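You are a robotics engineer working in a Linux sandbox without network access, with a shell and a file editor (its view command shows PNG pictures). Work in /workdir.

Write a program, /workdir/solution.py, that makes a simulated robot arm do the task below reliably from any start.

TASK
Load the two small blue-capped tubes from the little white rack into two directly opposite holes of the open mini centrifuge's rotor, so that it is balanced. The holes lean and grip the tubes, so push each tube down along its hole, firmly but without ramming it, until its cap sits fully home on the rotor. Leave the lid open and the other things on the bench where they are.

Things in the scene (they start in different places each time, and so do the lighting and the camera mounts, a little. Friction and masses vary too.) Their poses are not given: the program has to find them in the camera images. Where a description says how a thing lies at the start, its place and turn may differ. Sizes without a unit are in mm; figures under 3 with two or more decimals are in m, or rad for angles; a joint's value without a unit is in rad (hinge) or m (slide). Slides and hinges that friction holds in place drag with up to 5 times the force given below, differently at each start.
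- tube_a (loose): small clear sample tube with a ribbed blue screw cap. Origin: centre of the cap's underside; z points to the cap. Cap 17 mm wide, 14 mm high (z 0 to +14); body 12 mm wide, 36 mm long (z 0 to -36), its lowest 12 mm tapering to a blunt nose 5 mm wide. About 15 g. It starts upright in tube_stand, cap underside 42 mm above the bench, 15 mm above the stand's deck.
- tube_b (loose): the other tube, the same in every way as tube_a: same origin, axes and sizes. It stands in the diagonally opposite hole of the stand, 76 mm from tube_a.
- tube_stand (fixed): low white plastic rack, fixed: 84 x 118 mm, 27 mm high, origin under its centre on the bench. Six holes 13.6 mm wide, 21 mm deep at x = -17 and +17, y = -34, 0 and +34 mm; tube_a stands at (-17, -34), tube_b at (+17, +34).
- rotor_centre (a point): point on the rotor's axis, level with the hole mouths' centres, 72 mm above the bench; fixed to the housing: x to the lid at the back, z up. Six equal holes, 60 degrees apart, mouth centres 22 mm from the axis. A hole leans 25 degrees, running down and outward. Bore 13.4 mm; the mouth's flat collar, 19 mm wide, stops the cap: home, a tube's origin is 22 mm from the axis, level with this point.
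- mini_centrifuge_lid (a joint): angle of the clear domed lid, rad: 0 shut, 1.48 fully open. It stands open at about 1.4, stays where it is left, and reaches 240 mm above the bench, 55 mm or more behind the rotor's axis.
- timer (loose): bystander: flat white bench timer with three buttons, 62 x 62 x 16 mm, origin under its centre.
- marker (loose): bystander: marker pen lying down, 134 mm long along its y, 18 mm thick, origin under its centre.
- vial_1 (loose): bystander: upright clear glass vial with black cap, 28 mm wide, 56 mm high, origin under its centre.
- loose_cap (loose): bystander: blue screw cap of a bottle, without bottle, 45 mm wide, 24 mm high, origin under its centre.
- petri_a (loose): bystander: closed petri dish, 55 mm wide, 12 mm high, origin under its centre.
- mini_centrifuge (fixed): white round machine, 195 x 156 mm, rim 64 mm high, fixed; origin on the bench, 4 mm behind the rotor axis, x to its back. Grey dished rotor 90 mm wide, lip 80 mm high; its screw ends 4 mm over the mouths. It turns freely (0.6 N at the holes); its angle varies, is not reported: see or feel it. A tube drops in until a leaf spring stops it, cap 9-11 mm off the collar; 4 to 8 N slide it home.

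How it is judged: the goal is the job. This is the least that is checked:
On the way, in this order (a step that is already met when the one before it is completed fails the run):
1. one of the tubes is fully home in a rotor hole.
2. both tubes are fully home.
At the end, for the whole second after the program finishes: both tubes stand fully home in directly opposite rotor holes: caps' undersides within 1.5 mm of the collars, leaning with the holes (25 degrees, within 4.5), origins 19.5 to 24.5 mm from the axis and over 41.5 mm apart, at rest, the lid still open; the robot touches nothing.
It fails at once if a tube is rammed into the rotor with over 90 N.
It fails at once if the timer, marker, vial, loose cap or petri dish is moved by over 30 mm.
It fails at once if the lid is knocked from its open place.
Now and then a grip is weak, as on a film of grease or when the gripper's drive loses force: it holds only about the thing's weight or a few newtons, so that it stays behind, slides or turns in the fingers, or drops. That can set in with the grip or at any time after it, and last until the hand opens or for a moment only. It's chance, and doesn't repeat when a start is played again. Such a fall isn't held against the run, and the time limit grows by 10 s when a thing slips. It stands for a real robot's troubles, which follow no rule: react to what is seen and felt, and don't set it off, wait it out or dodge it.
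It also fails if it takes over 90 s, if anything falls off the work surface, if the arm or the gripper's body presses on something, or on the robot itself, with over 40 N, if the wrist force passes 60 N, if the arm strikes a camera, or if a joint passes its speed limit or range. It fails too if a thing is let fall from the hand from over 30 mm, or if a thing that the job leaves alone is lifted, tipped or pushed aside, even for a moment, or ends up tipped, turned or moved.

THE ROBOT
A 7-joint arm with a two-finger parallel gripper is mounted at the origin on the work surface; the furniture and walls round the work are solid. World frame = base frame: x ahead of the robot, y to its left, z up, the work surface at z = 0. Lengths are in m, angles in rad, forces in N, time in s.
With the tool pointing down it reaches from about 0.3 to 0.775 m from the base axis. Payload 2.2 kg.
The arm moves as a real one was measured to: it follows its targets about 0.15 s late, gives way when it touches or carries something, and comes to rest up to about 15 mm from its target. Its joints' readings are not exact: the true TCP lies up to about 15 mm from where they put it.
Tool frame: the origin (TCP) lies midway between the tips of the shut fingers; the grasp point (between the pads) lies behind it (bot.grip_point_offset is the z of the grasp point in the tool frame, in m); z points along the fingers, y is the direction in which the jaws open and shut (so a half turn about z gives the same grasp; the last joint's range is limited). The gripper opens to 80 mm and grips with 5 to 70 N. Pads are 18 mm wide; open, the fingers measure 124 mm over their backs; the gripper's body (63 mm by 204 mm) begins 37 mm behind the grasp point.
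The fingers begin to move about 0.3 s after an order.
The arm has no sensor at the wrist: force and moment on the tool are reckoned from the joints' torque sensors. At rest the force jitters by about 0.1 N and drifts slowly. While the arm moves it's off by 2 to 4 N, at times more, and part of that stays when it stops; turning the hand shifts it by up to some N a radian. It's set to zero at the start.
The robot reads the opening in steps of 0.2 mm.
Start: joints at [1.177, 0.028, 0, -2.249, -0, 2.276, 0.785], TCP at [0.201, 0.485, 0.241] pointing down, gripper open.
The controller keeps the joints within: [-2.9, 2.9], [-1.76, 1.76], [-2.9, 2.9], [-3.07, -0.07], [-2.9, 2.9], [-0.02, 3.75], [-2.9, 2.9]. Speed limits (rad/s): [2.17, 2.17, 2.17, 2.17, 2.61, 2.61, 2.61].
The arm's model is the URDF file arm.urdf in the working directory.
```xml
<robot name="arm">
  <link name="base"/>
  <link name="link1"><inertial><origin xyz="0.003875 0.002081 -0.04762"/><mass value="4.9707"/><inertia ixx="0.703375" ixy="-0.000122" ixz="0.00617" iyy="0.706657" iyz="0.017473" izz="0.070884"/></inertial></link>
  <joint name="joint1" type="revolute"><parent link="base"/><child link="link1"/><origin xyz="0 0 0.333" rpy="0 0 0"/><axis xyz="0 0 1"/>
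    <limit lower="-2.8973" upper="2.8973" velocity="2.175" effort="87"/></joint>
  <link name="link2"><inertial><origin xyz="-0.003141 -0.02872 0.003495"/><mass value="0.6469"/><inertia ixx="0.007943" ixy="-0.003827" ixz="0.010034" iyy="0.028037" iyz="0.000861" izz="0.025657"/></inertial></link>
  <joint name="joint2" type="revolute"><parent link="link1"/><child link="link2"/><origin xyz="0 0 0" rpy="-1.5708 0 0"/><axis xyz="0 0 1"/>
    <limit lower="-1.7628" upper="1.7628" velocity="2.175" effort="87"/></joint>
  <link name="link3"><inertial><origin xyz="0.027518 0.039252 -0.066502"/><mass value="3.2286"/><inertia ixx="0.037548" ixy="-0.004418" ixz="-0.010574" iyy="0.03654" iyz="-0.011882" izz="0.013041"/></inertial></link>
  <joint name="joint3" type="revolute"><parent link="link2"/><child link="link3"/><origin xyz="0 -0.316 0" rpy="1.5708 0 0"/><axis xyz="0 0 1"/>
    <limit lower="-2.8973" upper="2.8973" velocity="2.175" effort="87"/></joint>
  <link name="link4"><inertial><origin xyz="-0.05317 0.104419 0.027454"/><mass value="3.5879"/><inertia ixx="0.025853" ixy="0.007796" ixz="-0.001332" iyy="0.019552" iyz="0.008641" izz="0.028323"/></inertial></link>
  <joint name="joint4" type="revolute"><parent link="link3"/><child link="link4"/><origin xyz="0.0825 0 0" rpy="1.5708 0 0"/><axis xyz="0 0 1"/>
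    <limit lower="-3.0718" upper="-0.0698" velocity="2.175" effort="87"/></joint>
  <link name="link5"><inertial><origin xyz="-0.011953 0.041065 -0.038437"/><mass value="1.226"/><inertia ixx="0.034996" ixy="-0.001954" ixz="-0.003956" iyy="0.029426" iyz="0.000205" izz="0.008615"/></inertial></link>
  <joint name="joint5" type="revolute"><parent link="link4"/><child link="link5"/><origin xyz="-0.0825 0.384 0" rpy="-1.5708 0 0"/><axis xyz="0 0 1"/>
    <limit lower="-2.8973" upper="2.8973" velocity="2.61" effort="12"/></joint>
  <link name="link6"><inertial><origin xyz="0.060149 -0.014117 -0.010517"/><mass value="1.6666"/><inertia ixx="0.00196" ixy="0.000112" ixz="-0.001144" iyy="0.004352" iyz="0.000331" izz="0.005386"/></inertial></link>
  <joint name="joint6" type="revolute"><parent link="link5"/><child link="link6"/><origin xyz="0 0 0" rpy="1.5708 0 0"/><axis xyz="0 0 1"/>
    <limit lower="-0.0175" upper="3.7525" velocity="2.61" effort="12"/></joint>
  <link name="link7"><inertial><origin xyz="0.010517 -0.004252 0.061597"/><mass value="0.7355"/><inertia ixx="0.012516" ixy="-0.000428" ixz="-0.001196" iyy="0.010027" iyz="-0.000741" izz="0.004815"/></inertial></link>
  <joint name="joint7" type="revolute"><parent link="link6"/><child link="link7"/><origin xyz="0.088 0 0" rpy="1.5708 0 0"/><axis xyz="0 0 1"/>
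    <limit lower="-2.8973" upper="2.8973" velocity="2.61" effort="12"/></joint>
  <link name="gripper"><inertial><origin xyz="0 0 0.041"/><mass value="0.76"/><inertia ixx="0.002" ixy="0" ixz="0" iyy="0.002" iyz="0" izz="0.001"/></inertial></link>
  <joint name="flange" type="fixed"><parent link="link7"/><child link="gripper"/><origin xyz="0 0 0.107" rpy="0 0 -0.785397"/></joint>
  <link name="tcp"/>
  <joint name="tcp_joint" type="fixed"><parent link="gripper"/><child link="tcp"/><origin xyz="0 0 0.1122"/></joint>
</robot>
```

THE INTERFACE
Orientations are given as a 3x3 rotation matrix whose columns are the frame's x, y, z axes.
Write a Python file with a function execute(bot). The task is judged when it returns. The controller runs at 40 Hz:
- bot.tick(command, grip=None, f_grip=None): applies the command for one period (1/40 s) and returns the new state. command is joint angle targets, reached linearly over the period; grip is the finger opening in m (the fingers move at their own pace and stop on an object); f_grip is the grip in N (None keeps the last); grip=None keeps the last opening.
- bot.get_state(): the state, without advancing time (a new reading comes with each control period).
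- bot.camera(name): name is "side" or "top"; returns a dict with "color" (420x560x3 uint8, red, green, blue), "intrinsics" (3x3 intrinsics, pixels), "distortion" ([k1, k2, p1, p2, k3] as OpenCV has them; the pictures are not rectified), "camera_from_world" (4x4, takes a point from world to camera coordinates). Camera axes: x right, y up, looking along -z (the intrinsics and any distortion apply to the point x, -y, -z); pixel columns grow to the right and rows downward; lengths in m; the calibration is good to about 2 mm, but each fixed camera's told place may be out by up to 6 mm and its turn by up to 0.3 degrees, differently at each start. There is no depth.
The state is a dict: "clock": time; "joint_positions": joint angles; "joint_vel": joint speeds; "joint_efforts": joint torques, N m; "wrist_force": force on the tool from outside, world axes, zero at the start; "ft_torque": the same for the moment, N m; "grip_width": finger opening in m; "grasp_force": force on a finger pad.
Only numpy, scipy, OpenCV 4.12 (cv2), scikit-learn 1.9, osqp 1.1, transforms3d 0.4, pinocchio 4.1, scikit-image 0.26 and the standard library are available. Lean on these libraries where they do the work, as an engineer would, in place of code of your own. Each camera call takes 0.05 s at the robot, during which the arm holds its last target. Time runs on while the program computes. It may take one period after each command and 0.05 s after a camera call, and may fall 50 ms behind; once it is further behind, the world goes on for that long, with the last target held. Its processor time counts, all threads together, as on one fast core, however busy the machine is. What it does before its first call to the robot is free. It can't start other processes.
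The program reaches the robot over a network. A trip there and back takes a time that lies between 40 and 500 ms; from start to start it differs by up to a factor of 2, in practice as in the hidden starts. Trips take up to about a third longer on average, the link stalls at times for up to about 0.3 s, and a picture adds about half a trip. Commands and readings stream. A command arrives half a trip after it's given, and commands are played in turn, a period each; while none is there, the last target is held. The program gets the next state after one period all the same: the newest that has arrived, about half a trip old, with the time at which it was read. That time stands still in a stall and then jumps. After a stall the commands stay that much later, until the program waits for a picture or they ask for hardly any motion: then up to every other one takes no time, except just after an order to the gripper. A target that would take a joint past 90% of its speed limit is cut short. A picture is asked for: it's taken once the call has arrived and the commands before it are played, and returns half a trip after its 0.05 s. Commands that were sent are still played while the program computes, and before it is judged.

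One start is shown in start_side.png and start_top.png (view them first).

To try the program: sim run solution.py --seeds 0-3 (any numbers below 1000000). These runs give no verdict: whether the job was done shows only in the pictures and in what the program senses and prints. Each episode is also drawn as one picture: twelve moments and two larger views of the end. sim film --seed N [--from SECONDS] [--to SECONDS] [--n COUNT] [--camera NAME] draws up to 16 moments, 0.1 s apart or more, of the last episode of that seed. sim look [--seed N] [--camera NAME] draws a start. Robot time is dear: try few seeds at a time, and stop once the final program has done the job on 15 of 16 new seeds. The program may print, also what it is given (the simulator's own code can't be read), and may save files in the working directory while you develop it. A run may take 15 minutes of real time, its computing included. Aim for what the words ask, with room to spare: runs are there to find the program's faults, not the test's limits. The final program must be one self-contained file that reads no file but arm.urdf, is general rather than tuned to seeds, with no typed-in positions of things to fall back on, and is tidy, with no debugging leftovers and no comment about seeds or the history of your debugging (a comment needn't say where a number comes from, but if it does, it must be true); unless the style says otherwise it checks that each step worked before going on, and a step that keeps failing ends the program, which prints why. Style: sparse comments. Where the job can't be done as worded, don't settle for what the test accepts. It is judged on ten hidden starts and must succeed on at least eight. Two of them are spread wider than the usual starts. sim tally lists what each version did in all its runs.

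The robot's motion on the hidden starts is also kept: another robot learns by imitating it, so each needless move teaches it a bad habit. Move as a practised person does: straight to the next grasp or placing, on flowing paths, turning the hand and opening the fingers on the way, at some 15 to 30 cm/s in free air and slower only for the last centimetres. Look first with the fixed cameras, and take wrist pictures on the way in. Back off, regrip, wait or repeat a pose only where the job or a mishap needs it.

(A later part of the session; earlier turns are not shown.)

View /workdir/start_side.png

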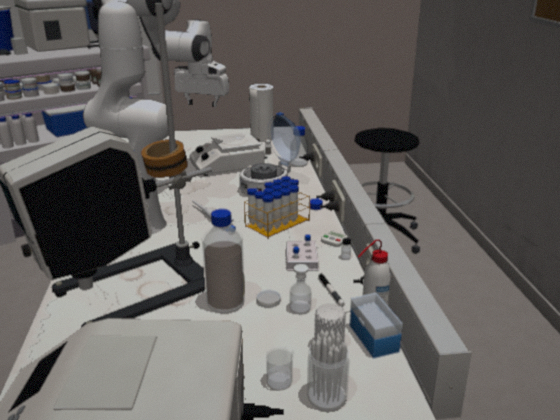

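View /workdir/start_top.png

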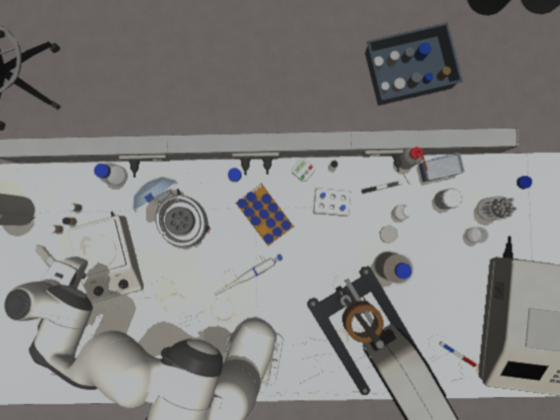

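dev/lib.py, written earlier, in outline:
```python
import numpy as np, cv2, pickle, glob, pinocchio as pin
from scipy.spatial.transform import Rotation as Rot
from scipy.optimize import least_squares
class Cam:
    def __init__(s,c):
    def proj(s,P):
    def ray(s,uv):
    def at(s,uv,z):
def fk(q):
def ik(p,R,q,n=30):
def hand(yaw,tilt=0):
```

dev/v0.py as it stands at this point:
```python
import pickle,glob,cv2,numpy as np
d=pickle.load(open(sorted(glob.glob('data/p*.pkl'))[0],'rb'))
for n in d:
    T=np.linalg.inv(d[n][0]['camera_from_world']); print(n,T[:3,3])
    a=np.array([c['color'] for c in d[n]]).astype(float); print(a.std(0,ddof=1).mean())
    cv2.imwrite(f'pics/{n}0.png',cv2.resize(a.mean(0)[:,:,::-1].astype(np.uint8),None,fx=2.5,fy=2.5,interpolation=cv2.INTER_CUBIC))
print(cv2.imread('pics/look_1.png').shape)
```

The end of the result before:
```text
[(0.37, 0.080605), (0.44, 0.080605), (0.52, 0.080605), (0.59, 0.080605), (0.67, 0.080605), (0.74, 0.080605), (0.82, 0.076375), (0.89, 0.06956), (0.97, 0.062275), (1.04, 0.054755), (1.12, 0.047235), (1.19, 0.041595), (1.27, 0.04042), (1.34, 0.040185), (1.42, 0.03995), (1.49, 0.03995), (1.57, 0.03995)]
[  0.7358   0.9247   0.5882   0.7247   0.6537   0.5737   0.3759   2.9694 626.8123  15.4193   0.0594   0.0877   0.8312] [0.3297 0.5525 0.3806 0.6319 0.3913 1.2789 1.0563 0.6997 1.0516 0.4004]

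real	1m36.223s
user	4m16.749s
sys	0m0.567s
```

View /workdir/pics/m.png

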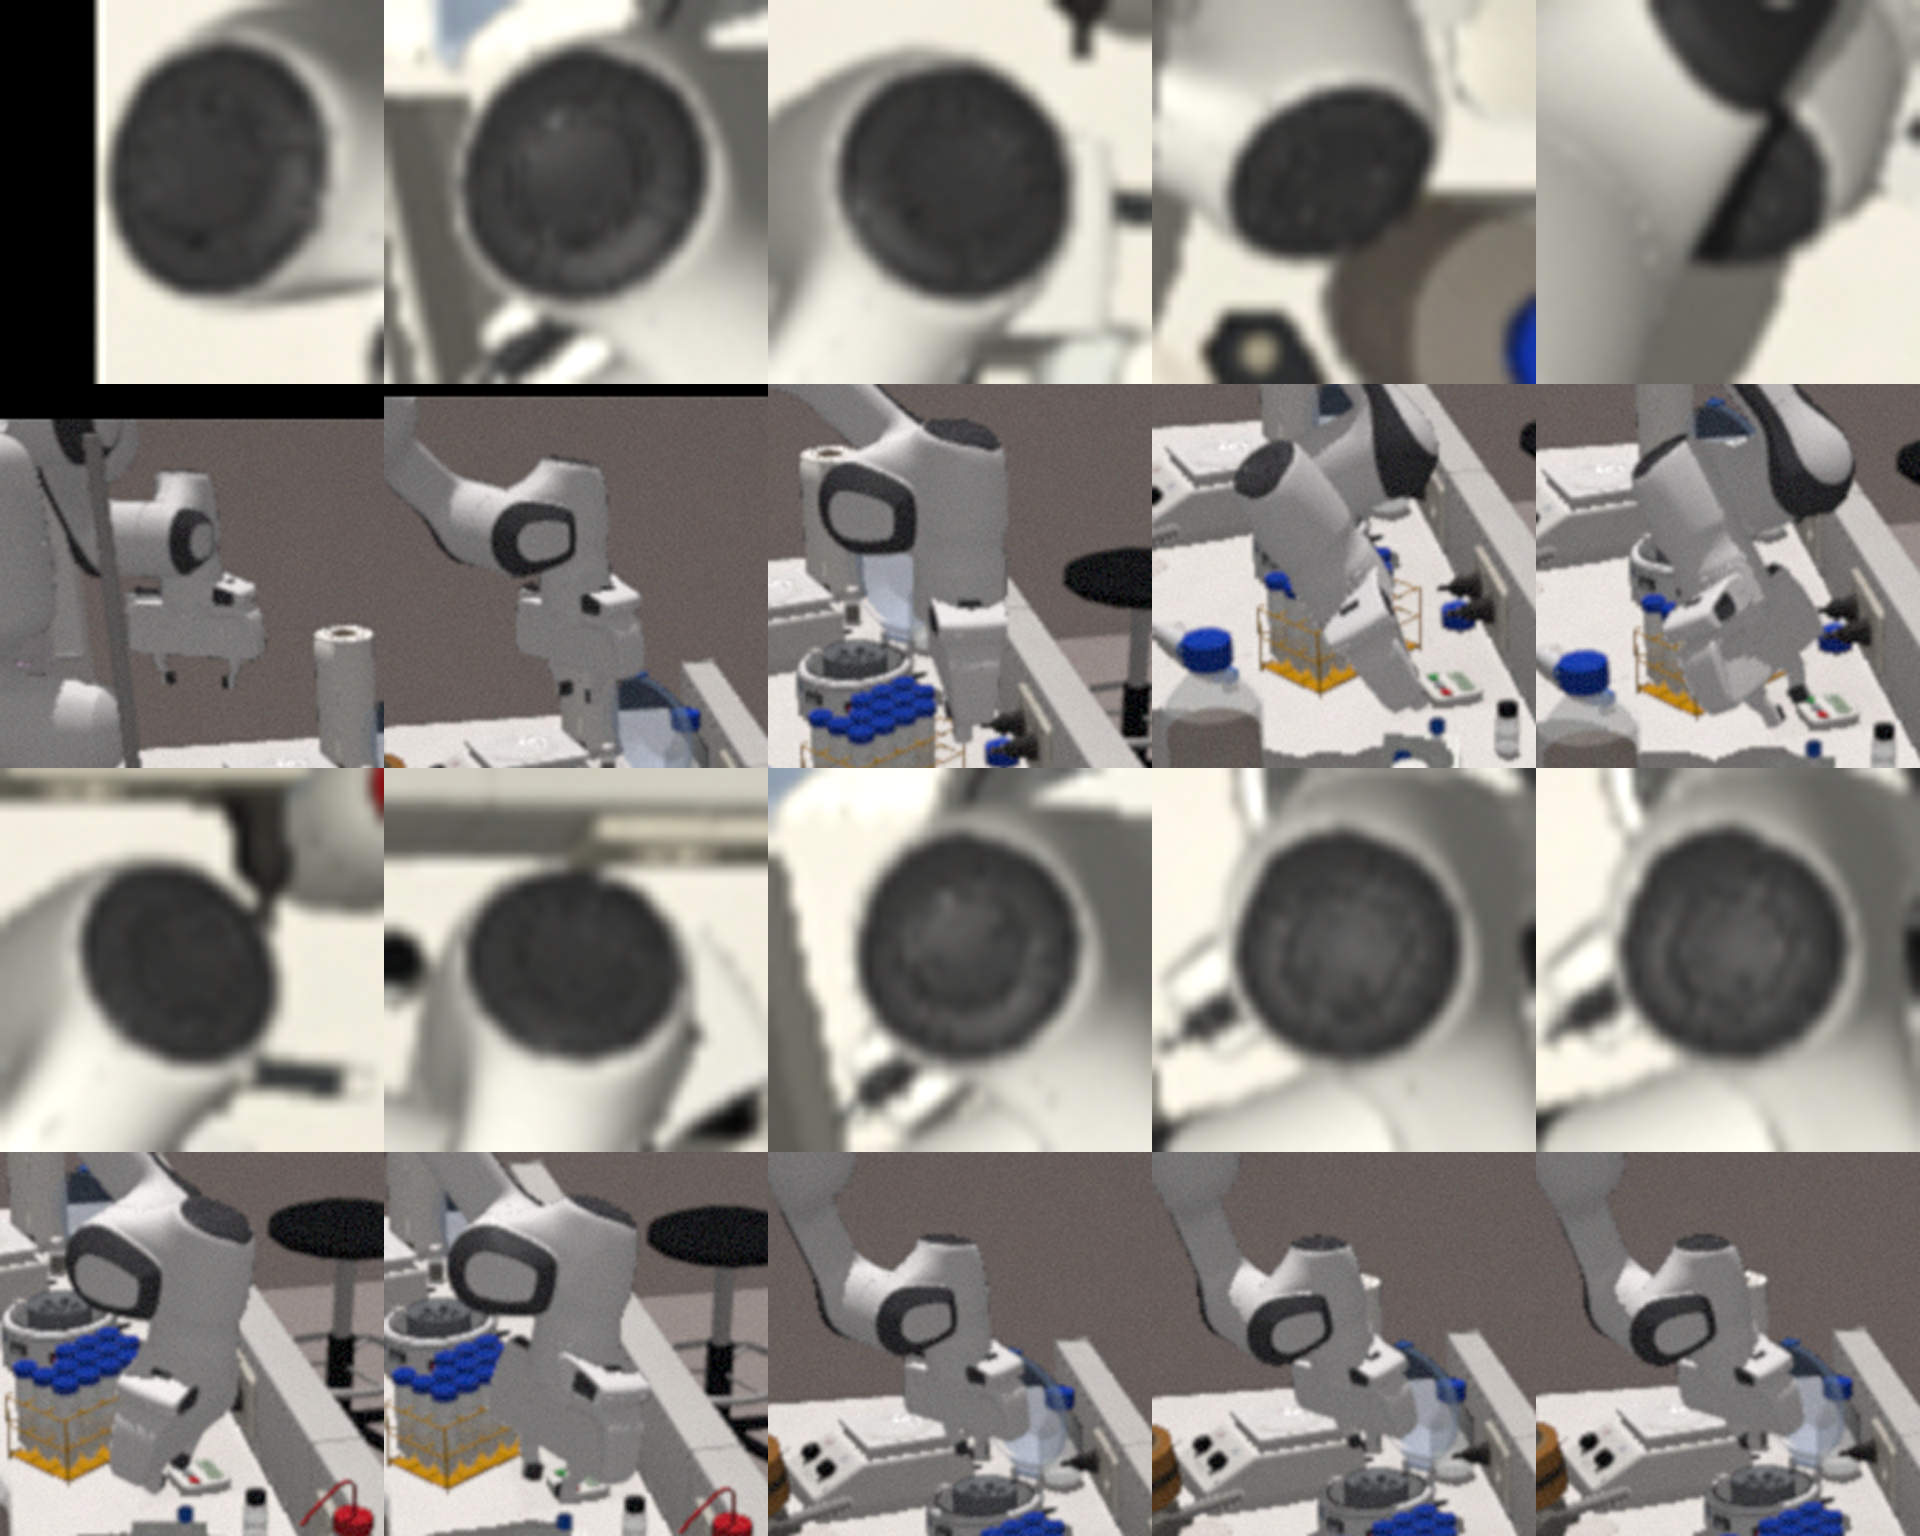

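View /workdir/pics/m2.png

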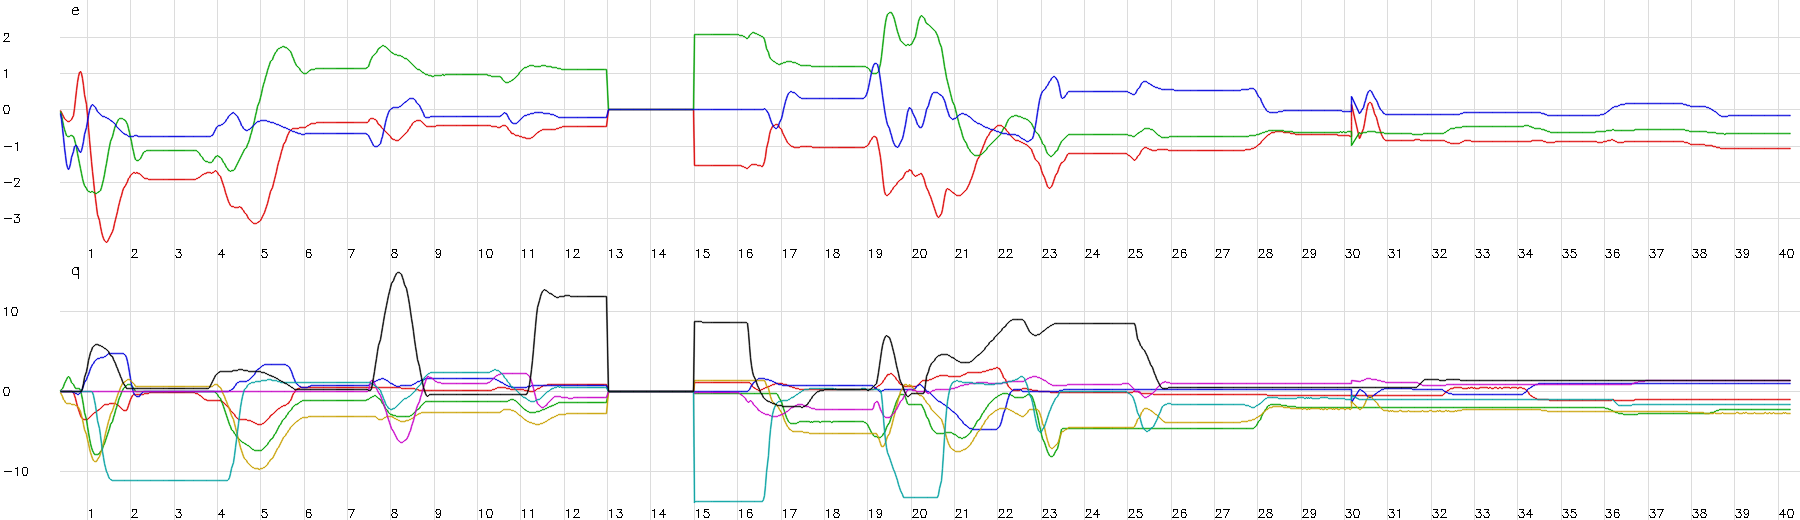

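```bash
cd /workdir; cat > dev/v5.py <<'E'
from lib import *
log,pics=pickle.load(open(sorted(glob.glob('data/m*.pkl'))[0],'rb'))
g=np.linspace(-.095,.095,381);X,Y=np.meshgrid(g,-g);A=[];B=[]
for a,b,s,n in pics:
    p,R=fk(s['joint_positions']);T=D.oMi[6]
    uv=Cam(b).proj(np.dstack([X,Y,X*0+.05])@T.rotation.T+T.translation).astype('f4')
    im=cv2.convertScaleAbs(cv2.remap(b['color'][:,:,::-1],uv,None,cv2.INTER_CUBIC),alpha=1.5);im[30::40,30::40]=(0,255,255);im[190,:]=im[:,190]=(0,0,255);A.append(im)
    uv=Cam(b).proj(np.dstack([X/2,X*0-s['grip_width']/2,-Y/2])@R.T+p).astype('f4')
    im=cv2.convertScaleAbs(cv2.remap(b['color'][:,:,::-1],uv,None,cv2.INTER_CUBIC),alpha=1.5);im[30::40,30::40]=(0,255,255);im[190,:]=im[:,190]=(0,0,255);B.append(im)
cv2.imwrite('pics/m.png',np.vstack([np.hstack(A[:5]),np.hstack(B[:5]),np.hstack(A[5:]),np.hstack(B[5:])]))
E
python3 dev/v5.py
```

View /workdir/pics/m.png

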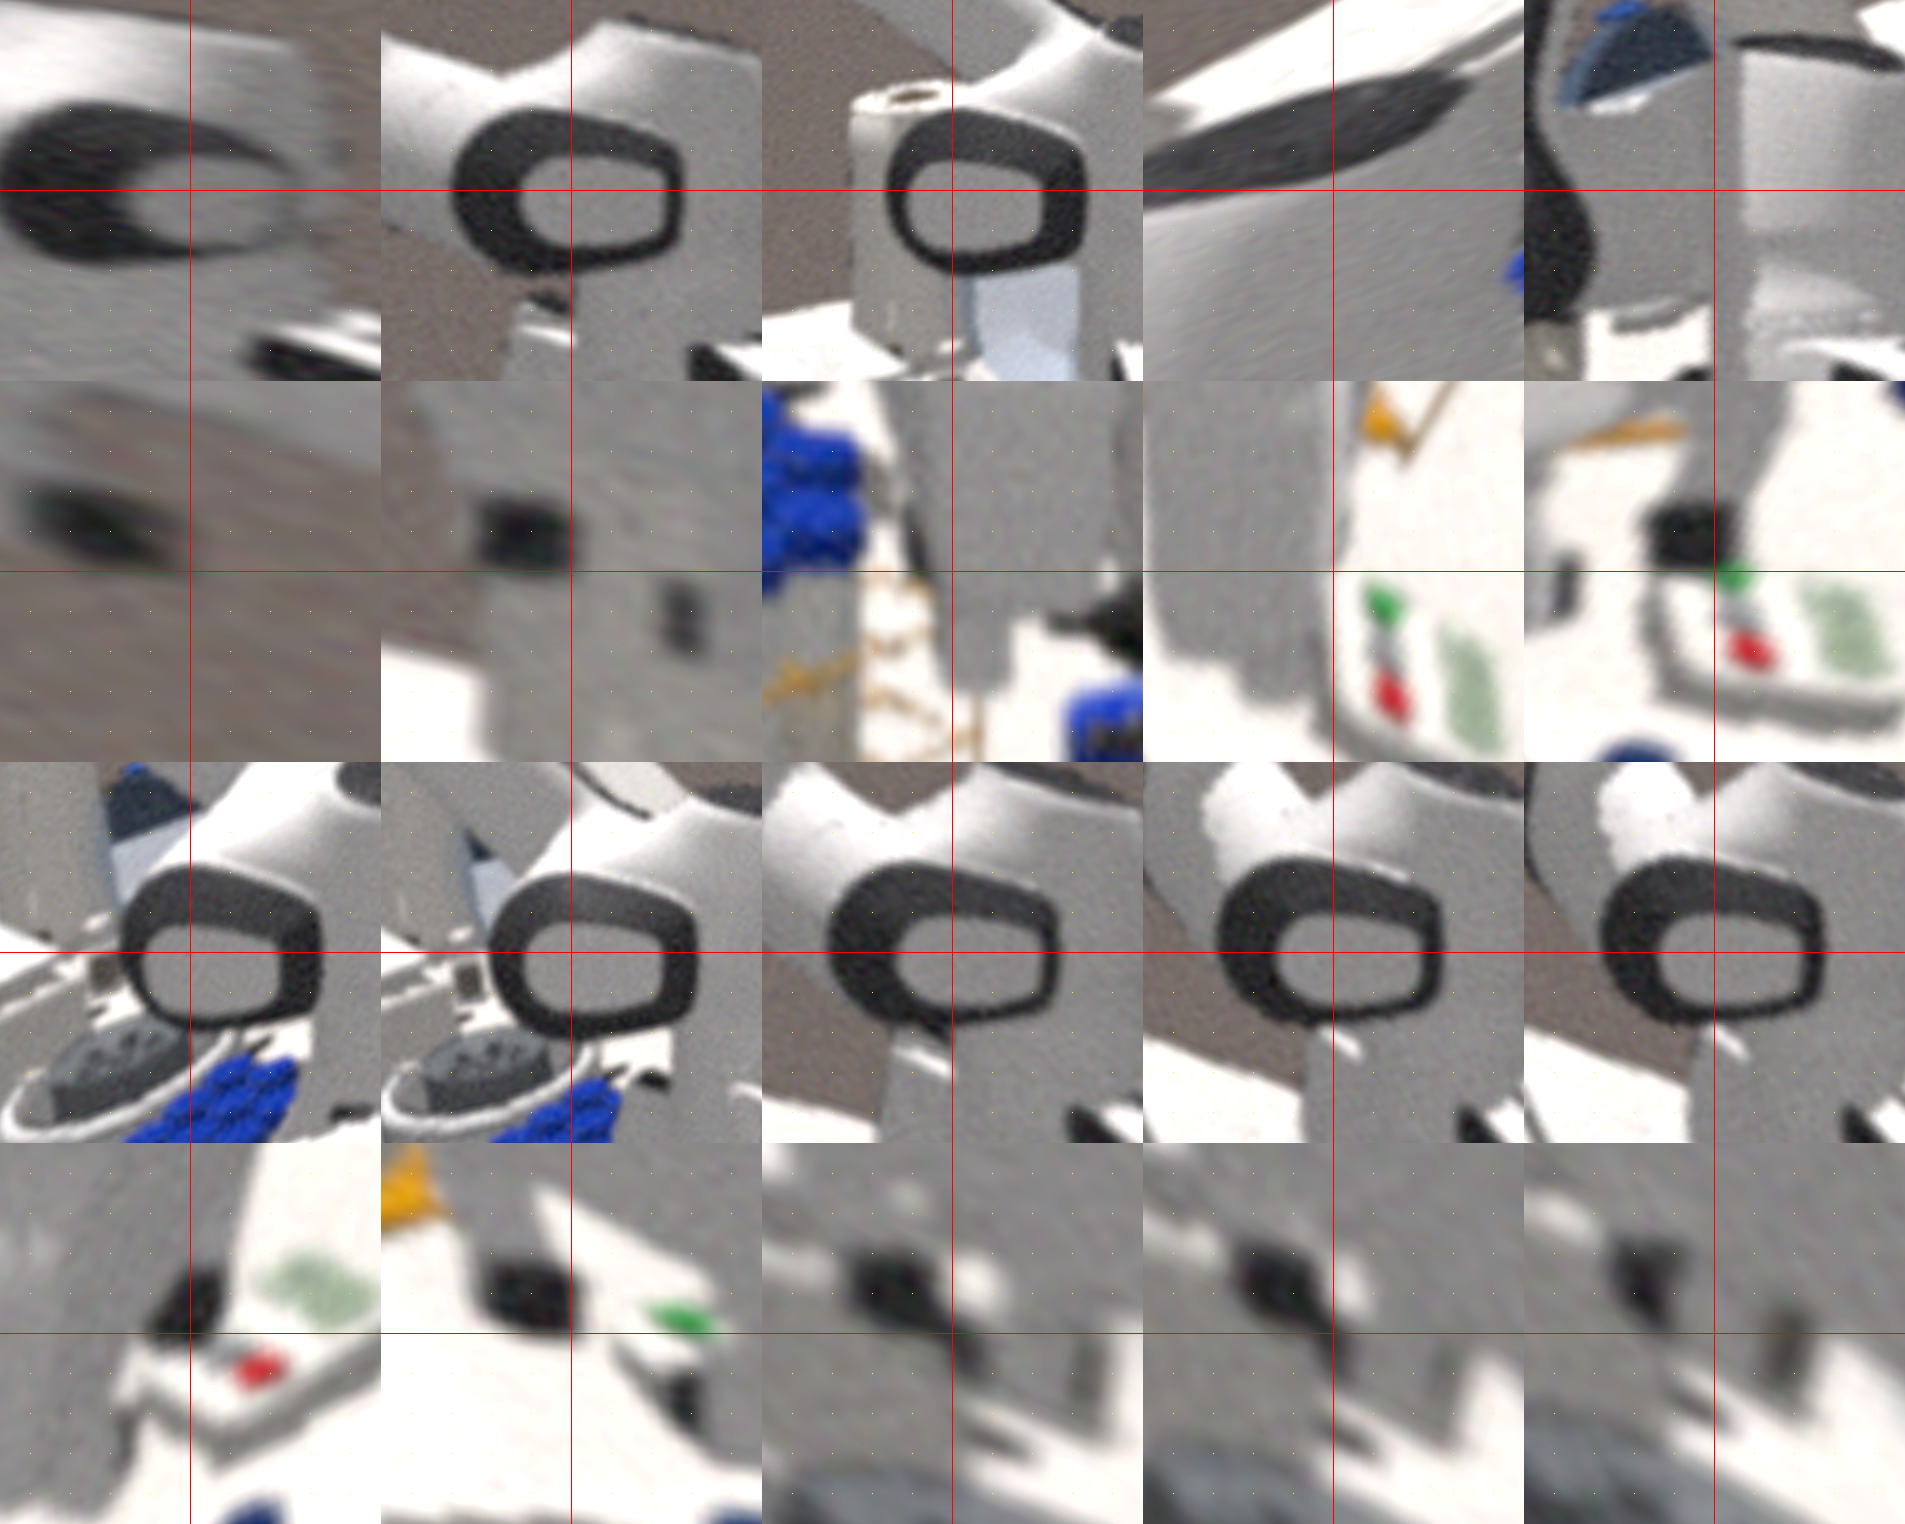

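```bash
cd /workdir; mkdir -p parts; cat > parts/a_head.py <<'E'
"""Load two sample tubes into opposite holes of a mini centrifuge's rotor.

Neither the joint readings nor the camera poses are exact enough for the holes, so one Kalman
filter estimates their errors together with the places of the tubes and the rotor, from pictures
of those things and of the dark parts of the wrist. Each tube is slid into its hole as far as the
leaf spring and then pressed home with the fingertips, since fingers round the cap would land on
the rotor first.
"""
from collections import deque
from dataclasses import dataclass
from itertools import combinations, product

import cv2
import numpy as np
import pinocchio as pin
from scipy import ndimage, signal
from scipy.spatial import ConvexHull
from scipy.spatial.transform import Rotation
from skimage.feature import peak_local_max
from skimage.measure import label, regionprops

DT = 1 / 40
UP = np.array([0.0, 0.0, 1.0])

CAP_RADIUS, CAP_HEIGHT, BODY_LENGTH = 0.0085, 0.014, 0.036
NOSE = BODY_LENGTH + CAP_HEIGHT / 2  # from the cap's centre
STAND_CAP_Z, TUBE_SPACING = 0.049, 0.076
ROTOR_Z, LIP_Z, ROTOR_RADIUS, HOLE_CIRCLE = 0.072, 0.080, 0.045, 0.022
HOLE_LEAN = np.radians(25)


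class Failure(Exception):
    """A step of the job could not be done."""


def unit(v):
    return v / np.linalg.norm(v, axis=-1, keepdims=True)


def heading(angle):
    return np.stack([np.cos(angle), np.sin(angle), np.zeros_like(angle)], axis=-1)


def turn(count):
    return np.linspace(0, 2 * np.pi, count, endpoint=False)


def circle(centre, axis, radius, count=48):
    return centre + radius * heading(turn(count)) @ pin.Quaternion.FromTwoVectors(UP, axis).matrix().T


def place(frame, points):
    return np.asarray(points) @ frame.rotation.T + frame.translation


# ---------------------------------------------------------------- kinematics

MODEL = pin.buildModelFromUrdf("arm.urdf")
DATA = MODEL.createData()
TCP, FLANGE = MODEL.getFrameId("tcp"), MODEL.getFrameId("gripper")
FOREARM, WRIST = MODEL.getFrameId("link5"), MODEL.getFrameId("link6")


def pose(q, frame=TCP):
    pin.forwardKinematics(MODEL, DATA, q)
    return pin.updateFramePlacement(MODEL, DATA, frame).copy()


def jacobian(q, frame=TCP):
    return pin.computeFrameJacobian(MODEL, DATA, q, frame, pin.LOCAL_WORLD_ALIGNED).copy()


def solve_ik(position, rotation, posture, guess=None, iterations=25):
    """Joint angles for a tool pose, staying close to the given posture."""
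    weight = np.array([30, 30, 30, 1, 1, 1])
    pull = np.array([1, 1, 4, 1, 1, 1, 1]) * 0.02
    q = (posture if guess is None else guess).copy()
    for _ in range(iterations):
        tool = pose(q)
        error = np.r_[position - tool.translation, pin.log3(rotation @ tool.rotation.T)] * weight
        jac = jacobian(q) * weight[:, None]
        step = np.linalg.solve(jac.T @ jac + np.diag(pull**2), jac.T @ error + pull**2 * (posture - q))
        size = np.abs(step).max()
        q += step * min(1, 0.4 / (size + 1e-12))
        if size < 1e-4:
            break
    return q


E
cat > parts/b_vision.py <<'E'
# ---------------------------------------------------------------- pictures

class Picture:
    """One camera frame. `error` is the camera's shift, turn and focal-length error."""

    def __init__(self, name, shot):
        self.name = name
        self.intrinsics, self.distortion = shot["intrinsics"], shot["distortion"]
        transform = np.diag([1.0, -1.0, -1.0]) @ shot["camera_from_world"][:3]
        self.rotation = transform[:, :3]
        self.origin = -self.rotation.T @ transform[:, 3]
        sample = shot["color"][::6, ::6].reshape(-1, 3).astype(np.float32)
        brightness = sample.sum(axis=1)
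        white = np.median(sample[brightness >= np.percentile(brightness, 85)], axis=0)
        red, green, blue = cv2.split(shot["color"] / white)
        self.grey = (red + green + blue) / 3
        self.blue = blue - red

    def project(self, points, error):
        local = (points - self.origin - error[:3]) @ (pin.exp3(error[3:6]) @ self.rotation).T
        flat = local[..., :2] / local[..., 2:]
        r2 = np.sum(flat**2, axis=-1, keepdims=True)
        k1, k2, _, _, k3 = self.distortion
        scale = (1 + r2 * (k1 + r2 * (k2 + r2 * k3))) * (1 + error[6])
        return flat * scale * np.diag(self.intrinsics)[:2] + self.intrinsics[:2, 2]

    def locate(self, pixel, height, error):
        flat = cv2.undistortPoints(np.array([[pixel]], float), self.intrinsics, self.distortion).ravel()
        ray = np.r_[flat / (1 + error[6]), 1] @ pin.exp3(error[3:6]) @ self.rotation
        origin = self.origin + error[:3]
        return origin + ray * (height - origin[2]) / ray[2]


def sample(image, pixels, order=1):
    low = np.clip(pixels.reshape(-1, 2).min(axis=0).astype(int) - 4, 0, np.array(image.shape[::-1]) - 2)
    high = np.maximum(pixels.reshape(-1, 2).max(axis=0).astype(int) + 6, low + 2)
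    patch = image[low[1]:high[1], low[0]:high[0]]
    return ndimage.map_coordinates(patch, np.moveaxis((pixels - low)[..., ::-1], -1, 0), order=order, mode="nearest")


def silhouette(pixels, count=48):
    """Evenly spaced points on the convex hull, with their outward normals."""
    corners = pixels[ConvexHull(pixels).vertices]
    corners = np.vstack([corners, corners[:1]])
    length = np.r_[0, np.cumsum(np.linalg.norm(np.diff(corners, axis=0), axis=1))]
    steps = np.linspace(0, length[-1], count, endpoint=False)
    points = np.column_stack([np.interp(steps, length, c) for c in corners.T])
    tangents = unit(np.roll(points, -1, axis=0) - np.roll(points, 1, axis=0))
    return points, tangents[:, ::-1] * [1, -1]


def edge_offsets(image, points, normals):
    """Distance along each normal to the steepest rise, and whether there is a clear one."""
    steps = np.linspace(-2, 2, 41)
    profile = sample(image, points[:, None] + steps[:, None] * normals[:, None], order=3)
    slope = profile[:, 10:] - profile[:, :-10]
    peak = slope.argmax(axis=1)
    strength = slope.max(axis=1)
    clear = (peak > 0) & (peak < 30) & (strength > max(0.015, 0.25 * np.median(strength)))
    return steps[peak + 5], clear


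def match_outline(image, points, normals, reach):
    """Shift that lays an outline on edges which brighten along the normals, and its covariance."""
    steps = np.arange(-reach, reach + 0.01, 0.75)
    shifts = np.stack(np.meshgrid(steps, steps), axis=-1).reshape(-1, 1, 2)
    outer = sample(image, (points + 0.8 * normals)[::2] + shifts)
    inner = sample(image, (points - 0.8 * normals)[::2] + shifts)
    contrast = (outer - inner) / (np.abs(outer + inner) + 0.1)
    shift = shifts[np.tanh(contrast / 0.15).mean(axis=1).argmax(), 0]
    design = np.c_[normals, np.ones(len(points))]  # blur may grow or shrink the outline
    for _ in range(2):
        offsets, clear = edge_offsets(image, points + shift, normals)
        weight = clear.astype(float)
        for _ in range(5):
            spread = np.linalg.inv(design.T @ (weight[:, None] * design) + np.diag([0.01, 0.01, 5]))
            fit = spread @ design.T @ (weight * offsets)
            weight = clear / (1 + ((offsets - design @ fit) / 0.35) ** 2)
        shift = shift + fit[:2]
    if weight.mean() < 0.45 or abs(fit[2]) > 0.6:
        return None
    return shift, spread[:2, :2] * len(points) / 2


def blue_spots(picture):
    """Centres and areas, in pixels, of the compact, strongly blue patches."""
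    spots = []
    for region in regionprops(label(picture.blue > 0.2)):
        if 5 <= region.area <= 80:
            window = tuple(slice(max(s.start - 2, 0), s.stop + 2) for s in region.slice)
            patch = picture.blue[window]
            row, column = ndimage.center_of_mass(np.clip(patch / patch.max() - 0.2, 0, 0.5))
            spots.append((np.array([column + window[1].start, row + window[0].start]),
                          np.sum(patch > patch.max() / 2)))
    return spots


# ---------------------------------------------------------------- estimation

def cover_outline():
    """Inner edge of the dark ring on the wrist's side cover, in the frame of link 6."""
    phases = np.outer(turn(48), np.arange(5))
    x = np.cos(phases) @ [0.0150, 0.0375, -0.0010, -0.0020, 0.0]
    y = np.sin(phases) @ [0.0, 0.0245, 0.0, 0.0020, 0.0]
    z = np.cos(phases) @ [0.0610, 0.0, 0.0, 0.0, 0.0]
    return np.column_stack([x, y, z])


COVER = cover_outline()
DISC = circle(np.array([0.088, 0.0810, 0.0]), np.array([0.0, 1.0, 0.0]), 0.0330)  # dark top of the wrist


def pad_corners(width, side):
    return np.array(list(product((-0.0087, 0.0087), side * (width / 2 + np.array([0, 0.004])), (-0.018, 0.0))))


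def cap_corners(centre, axis):
    return np.vstack([circle(centre + end * CAP_HEIGHT * axis, axis, CAP_RADIUS, 16) for end in (-0.5, 0.5)])


JOINTS, ROTOR, HELD = slice(0, 7), slice(21, 23), slice(23, 26)
CAMERAS = {"top": slice(7, 14), "side": slice(14, 21)}
CAPS = (slice(26, 29), slice(29, 32))


class Scene:
    """Kalman filter over joint offsets, camera errors, the rotor's centre and the caps' centres."""

    def __init__(self):
        camera = [0.003] * 3 + [0.002] * 3 + [0.002]
        self.x = np.zeros(32)
        self.cov = np.diag(np.r_[[0.006] * 7, camera, camera, [0.03] * 11] ** 2)
        self.rotor_angle = self.lid_angle = None

    @property
    def offsets(self):
        return self.x[JOINTS]

    @property
    def rotor(self):
        return np.r_[self.x[ROTOR], ROTOR_Z]

    def cap(self, tube):
        return self.x[CAPS[tube]].copy()

    def hole(self, angle):
        """Mouth centre and upward axis of the hole at this angle."""
        out = heading(angle)
        return self.rotor + HOLE_CIRCLE * out, np.cos(HOLE_LEAN) * UP - np.sin(HOLE_LEAN) * out

    def project(self, picture, points, x=None):
        return picture.project(points, (self.x if x is None else x)[CAMERAS[picture.name]])

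    def locate(self, picture, pixel, height):
        return picture.locate(pixel, height, self.x[CAMERAS[picture.name]])

    def reset(self, part, value, sigma):
        self.x[part] = value
        self.cov[part, :] = self.cov[:, part] = 0
        self.cov[part, part] = np.eye(len(value)) * np.square(sigma)

    def linearise(self, model):
        value = model(self.x)
        return value, np.column_stack([model(self.x + d) - value for d in 1e-5 * np.eye(len(self.x))]) / 1e-5

    def update(self, jac, residual, noise):
        inverse = np.linalg.inv(jac @ self.cov @ jac.T + noise)
        if residual @ inverse @ residual > 16:
            return False
        gain = self.cov @ jac.T @ inverse
        self.x = self.x + gain @ residual
        self.cov = self.cov - gain @ jac @ self.cov
        return True

    def see_point(self, picture, point, pixel, sigma):
        expected, jac = self.linearise(lambda x: self.project(picture, point(x), x))
        return self.update(jac, pixel - expected, sigma**2 * np.eye(2))

    def see_shape(self, picture, image, shape, sigma, polarity=1, visible=None):
        """Look for a convex shape where it is expected, and learn from where it is."""
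        _, jac = self.linearise(lambda x: self.project(picture, shape(x).mean(axis=0), x))
        reach = min(12, 1 + 3.5 * np.sqrt(np.diag(jac @ self.cov @ jac.T).max()))
        points, normals = silhouette(self.project(picture, shape(self.x)))
        keep = np.all((points > 2) & (points < np.array(image.shape[::-1]) - 3), axis=1)
        if visible:
            keep &= visible(points, normals)
        match = match_outline(image, points[keep], polarity * normals[keep], reach) if keep.mean() > 0.3 else None
        return match is not None and self.update(jac, match[0], sigma**2 * match[1])

    def see_wrist(self, picture, q):
        wrist = pose(q + self.offsets, WRIST)
        facing = wrist.rotation.T @ unit(picture.origin - wrist.translation)
        if facing[1] > 0.75:
            self.see_shape(picture, picture.grey, lambda x: place(pose(q + x[JOINTS], WRIST), DISC), 0.15)
        if facing[2] > 0.6:
            self.see_shape(picture, picture.grey, lambda x: place(pose(q + x[JOINTS], WRIST), COVER), 0.15, -1)

    def see_pad(self, side, q, width):
        tool = pose(q + self.offsets)
        view = tool.rotation.T @ unit(side.origin - tool.translation)
        if abs(view[0]) > 0.45 and abs(view[1]) > 0.35:
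            pad = pad_corners(width, -np.sign(view[1]))
            self.see_shape(side, side.grey, lambda x: place(pose(q + x[JOINTS]), pad), 0.3)

    def cap_spots(self, top, height):
        """Pixels and places of the blue spots that are the size of a cap."""
        found = []
        for pixel, area in blue_spots(top):
            point = self.locate(top, pixel, height)
            width = np.sqrt(4 * area / np.pi) * (top.origin[2] - height) / top.intrinsics[0, 0]
            if 0.012 < width < 0.024:
                found.append((pixel, point))
        return found

    def find_tubes(self, top, side):
        def misfit(pair):
            return abs(np.linalg.norm(pair[0][1] - pair[1][1]) - TUBE_SPACING)

        spots = [s for s in self.cap_spots(top, STAND_CAP_Z) if 0.3 < np.linalg.norm(s[1][:2]) < 0.8]
        pair = min(combinations(spots, 2), key=misfit, default=None)
        if pair is None or misfit(pair) > 0.005:
            raise Failure("the two tubes are not to be seen in the stand")
        for part, (pixel, point) in zip(CAPS, pair):
            self.reset(part, point, [0.03, 0.03, 0.0002])
            self.see_point(top, lambda x: x[part] + 0.003 * UP, pixel, 0.15)
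            self.see_shape(side, 1 - side.blue, lambda x: cap_corners(x[part], UP), 0.25)

    def rotor_shape(self, x):
        return np.vstack([circle(np.r_[x[ROTOR], z], UP, ROTOR_RADIUS) for z in (LIP_Z, 0.052)])

    def hole_pattern(self, top, centre):
        """Sixth harmonic of the darkness round the hole circle, and its share of the variation."""
        angles = turn(120)
        ring = centre + np.linspace(0.019, 0.027, 5)[:, None, None] * heading(angles)
        dark = -np.log(sample(top.grey, self.project(top, ring), order=3).clip(0.02)).mean(axis=0)
        dark -= ndimage.uniform_filter1d(dark, 21, mode="wrap")
        harmonic = np.mean(dark * np.exp(6j * angles))
        return np.angle(harmonic) / 6, abs(harmonic) / (dark.std() + 0.005)

    def lid_tab(self, top, centre):
        """Direction and contrast of the blue tab at the top of the open lid."""
        angles = turn(180)
        ring = np.r_[centre[:2], 0.24] + np.linspace(0.055, 0.085, 7)[:, None, None] * heading(angles)
        spots = cv2.GaussianBlur(top.blue, (0, 0), 1.5) - cv2.GaussianBlur(top.blue, (0, 0), 4)
        score = sample(spots, self.project(top, ring)).max(axis=0)
        return np.angle(np.exp(1j * angles[score.argmax()])), score.max()

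    def find_rotor(self, top):
        cell = 0.003
        grid = np.stack(np.meshgrid(np.arange(0.1, 0.8, cell), np.arange(-0.75, 0.75, cell), LIP_Z,
                                    indexing="ij"), axis=-1)[:, :, 0]
        plan = cv2.remap(np.log(top.grey + 0.1), self.project(top, grid).astype(np.float32), None,
                         cv2.INTER_LINEAR, borderMode=cv2.BORDER_REPLICATE)
        slope = np.gradient(cv2.GaussianBlur(plan, (0, 0), 0.8))
        score = sum(np.roll(np.tanh((slope[0] * float(c) + slope[1] * float(s)) / 0.06),
                            np.round(-ROTOR_RADIUS / cell * np.array([c, s])).astype(int), axis=(0, 1))
                    for c, s, _ in heading(turn(24)))
        for peak in peak_local_max(score, min_distance=8, num_peaks=6):
            self.reset(ROTOR, grid[tuple(peak)][:2], 0.03)
            if self.lid_tab(top, self.rotor)[1] > 0.05 and self.hole_pattern(top, self.rotor)[1] > 0.25 \
                    and self.see_shape(top, top.grey, self.rotor_shape, 0.15):
                self.lid_angle = self.lid_tab(top, self.rotor)[0]
                self.rotor_angle = self.hole_pattern(top, self.rotor)[0]
                return
        raise Failure("the centrifuge's rotor is not to be seen")


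E
cat > dev/t1.py <<'E'
from lib import pickle,glob
import time
exec(open('parts/a_head.py').read()+open('parts/b_vision.py').read())
d=pickle.load(open(sorted(glob.glob('data/p*.pkl'))[0],'rb'));out=[]
for s in range(1,13):
    sh=dict(d['top'][0],color=cv2.imread(f'looks/top_{s}.png')[:,:,::-1].copy());t=time.process_time();top=Picture('top',sh);sc=Scene()
    sc.find_rotor(top);t1=time.process_time()-t
    try:sc.find_tubes(top,Picture('side',d['side'][0]))
    except Failure as e:print(e)
    print(s,sc.rotor,np.degrees([sc.lid_angle,sc.rotor_angle]),round(sc.hole_pattern(top,sc.rotor)[1],2),sc.lid_tab(top,sc.rotor)[1],sc.cap(0),sc.cap(1),np.linalg.norm(sc.cap(0)-sc.cap(1)).round(4),sample(top.blue,sc.project(top,sc.cap(0)[None])),round(t1,2))
    c=np.round(sc.project(top,sc.rotor)).astype(int)-20;a=sh['color'][c[1]:c[1]+40,c[0]:c[0]+40,::-1];im=cv2.resize((255*(a/a.max())**.7).astype('u1'),None,fx=11,fy=11,interpolation=cv2.INTER_CUBIC)
    P=np.vstack([silhouette(sc.project(top,sc.rotor_shape(sc.x)))[0]]+[sc.project(top,circle(*sc.hole(sc.rotor_angle+k*np.pi/3),.0067,12)) for k in range(6)]+[sc.project(top,sc.rotor+.004*UP)])
    for p in P:cv2.circle(im,tuple(((p-c+.5)*11).astype(int)),1,(0,0,255),-1)
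    out.append(im)
cv2.imwrite('pics/m.png',np.vstack([np.hstack(out[i:i+4]) for i in range(0,12,4)]))
E
python3 dev/t1.py
```

View /workdir/pics/m.png

```text
1 [0.4658 0.2414 0.072 ] [56.     23.0235] 0.56 0.15708978 [ 0.5401 -0.3097  0.049 ] [ 0.4931 -0.3695  0.049 ] 0.0761 [0.828] 0.21
2 [0.4479 0.2665 0.072 ] [42.     18.6321] 0.63 0.16671665 [ 0.3865 -0.3106  0.049 ] [ 0.3717 -0.2371  0.049 ] 0.0749 [0.7087] 0.15
Traceback (most recent call last):
  File "/workdir/dev/t1.py", line 7, in <module>
    sc.find_rotor(top);t1=time.process_time()-t
    ~~~~~~~~~~~~~^^^^^
  File "<string>", line 354, in find_rotor
Failure: the centrifuge's rotor is not to be seen
```

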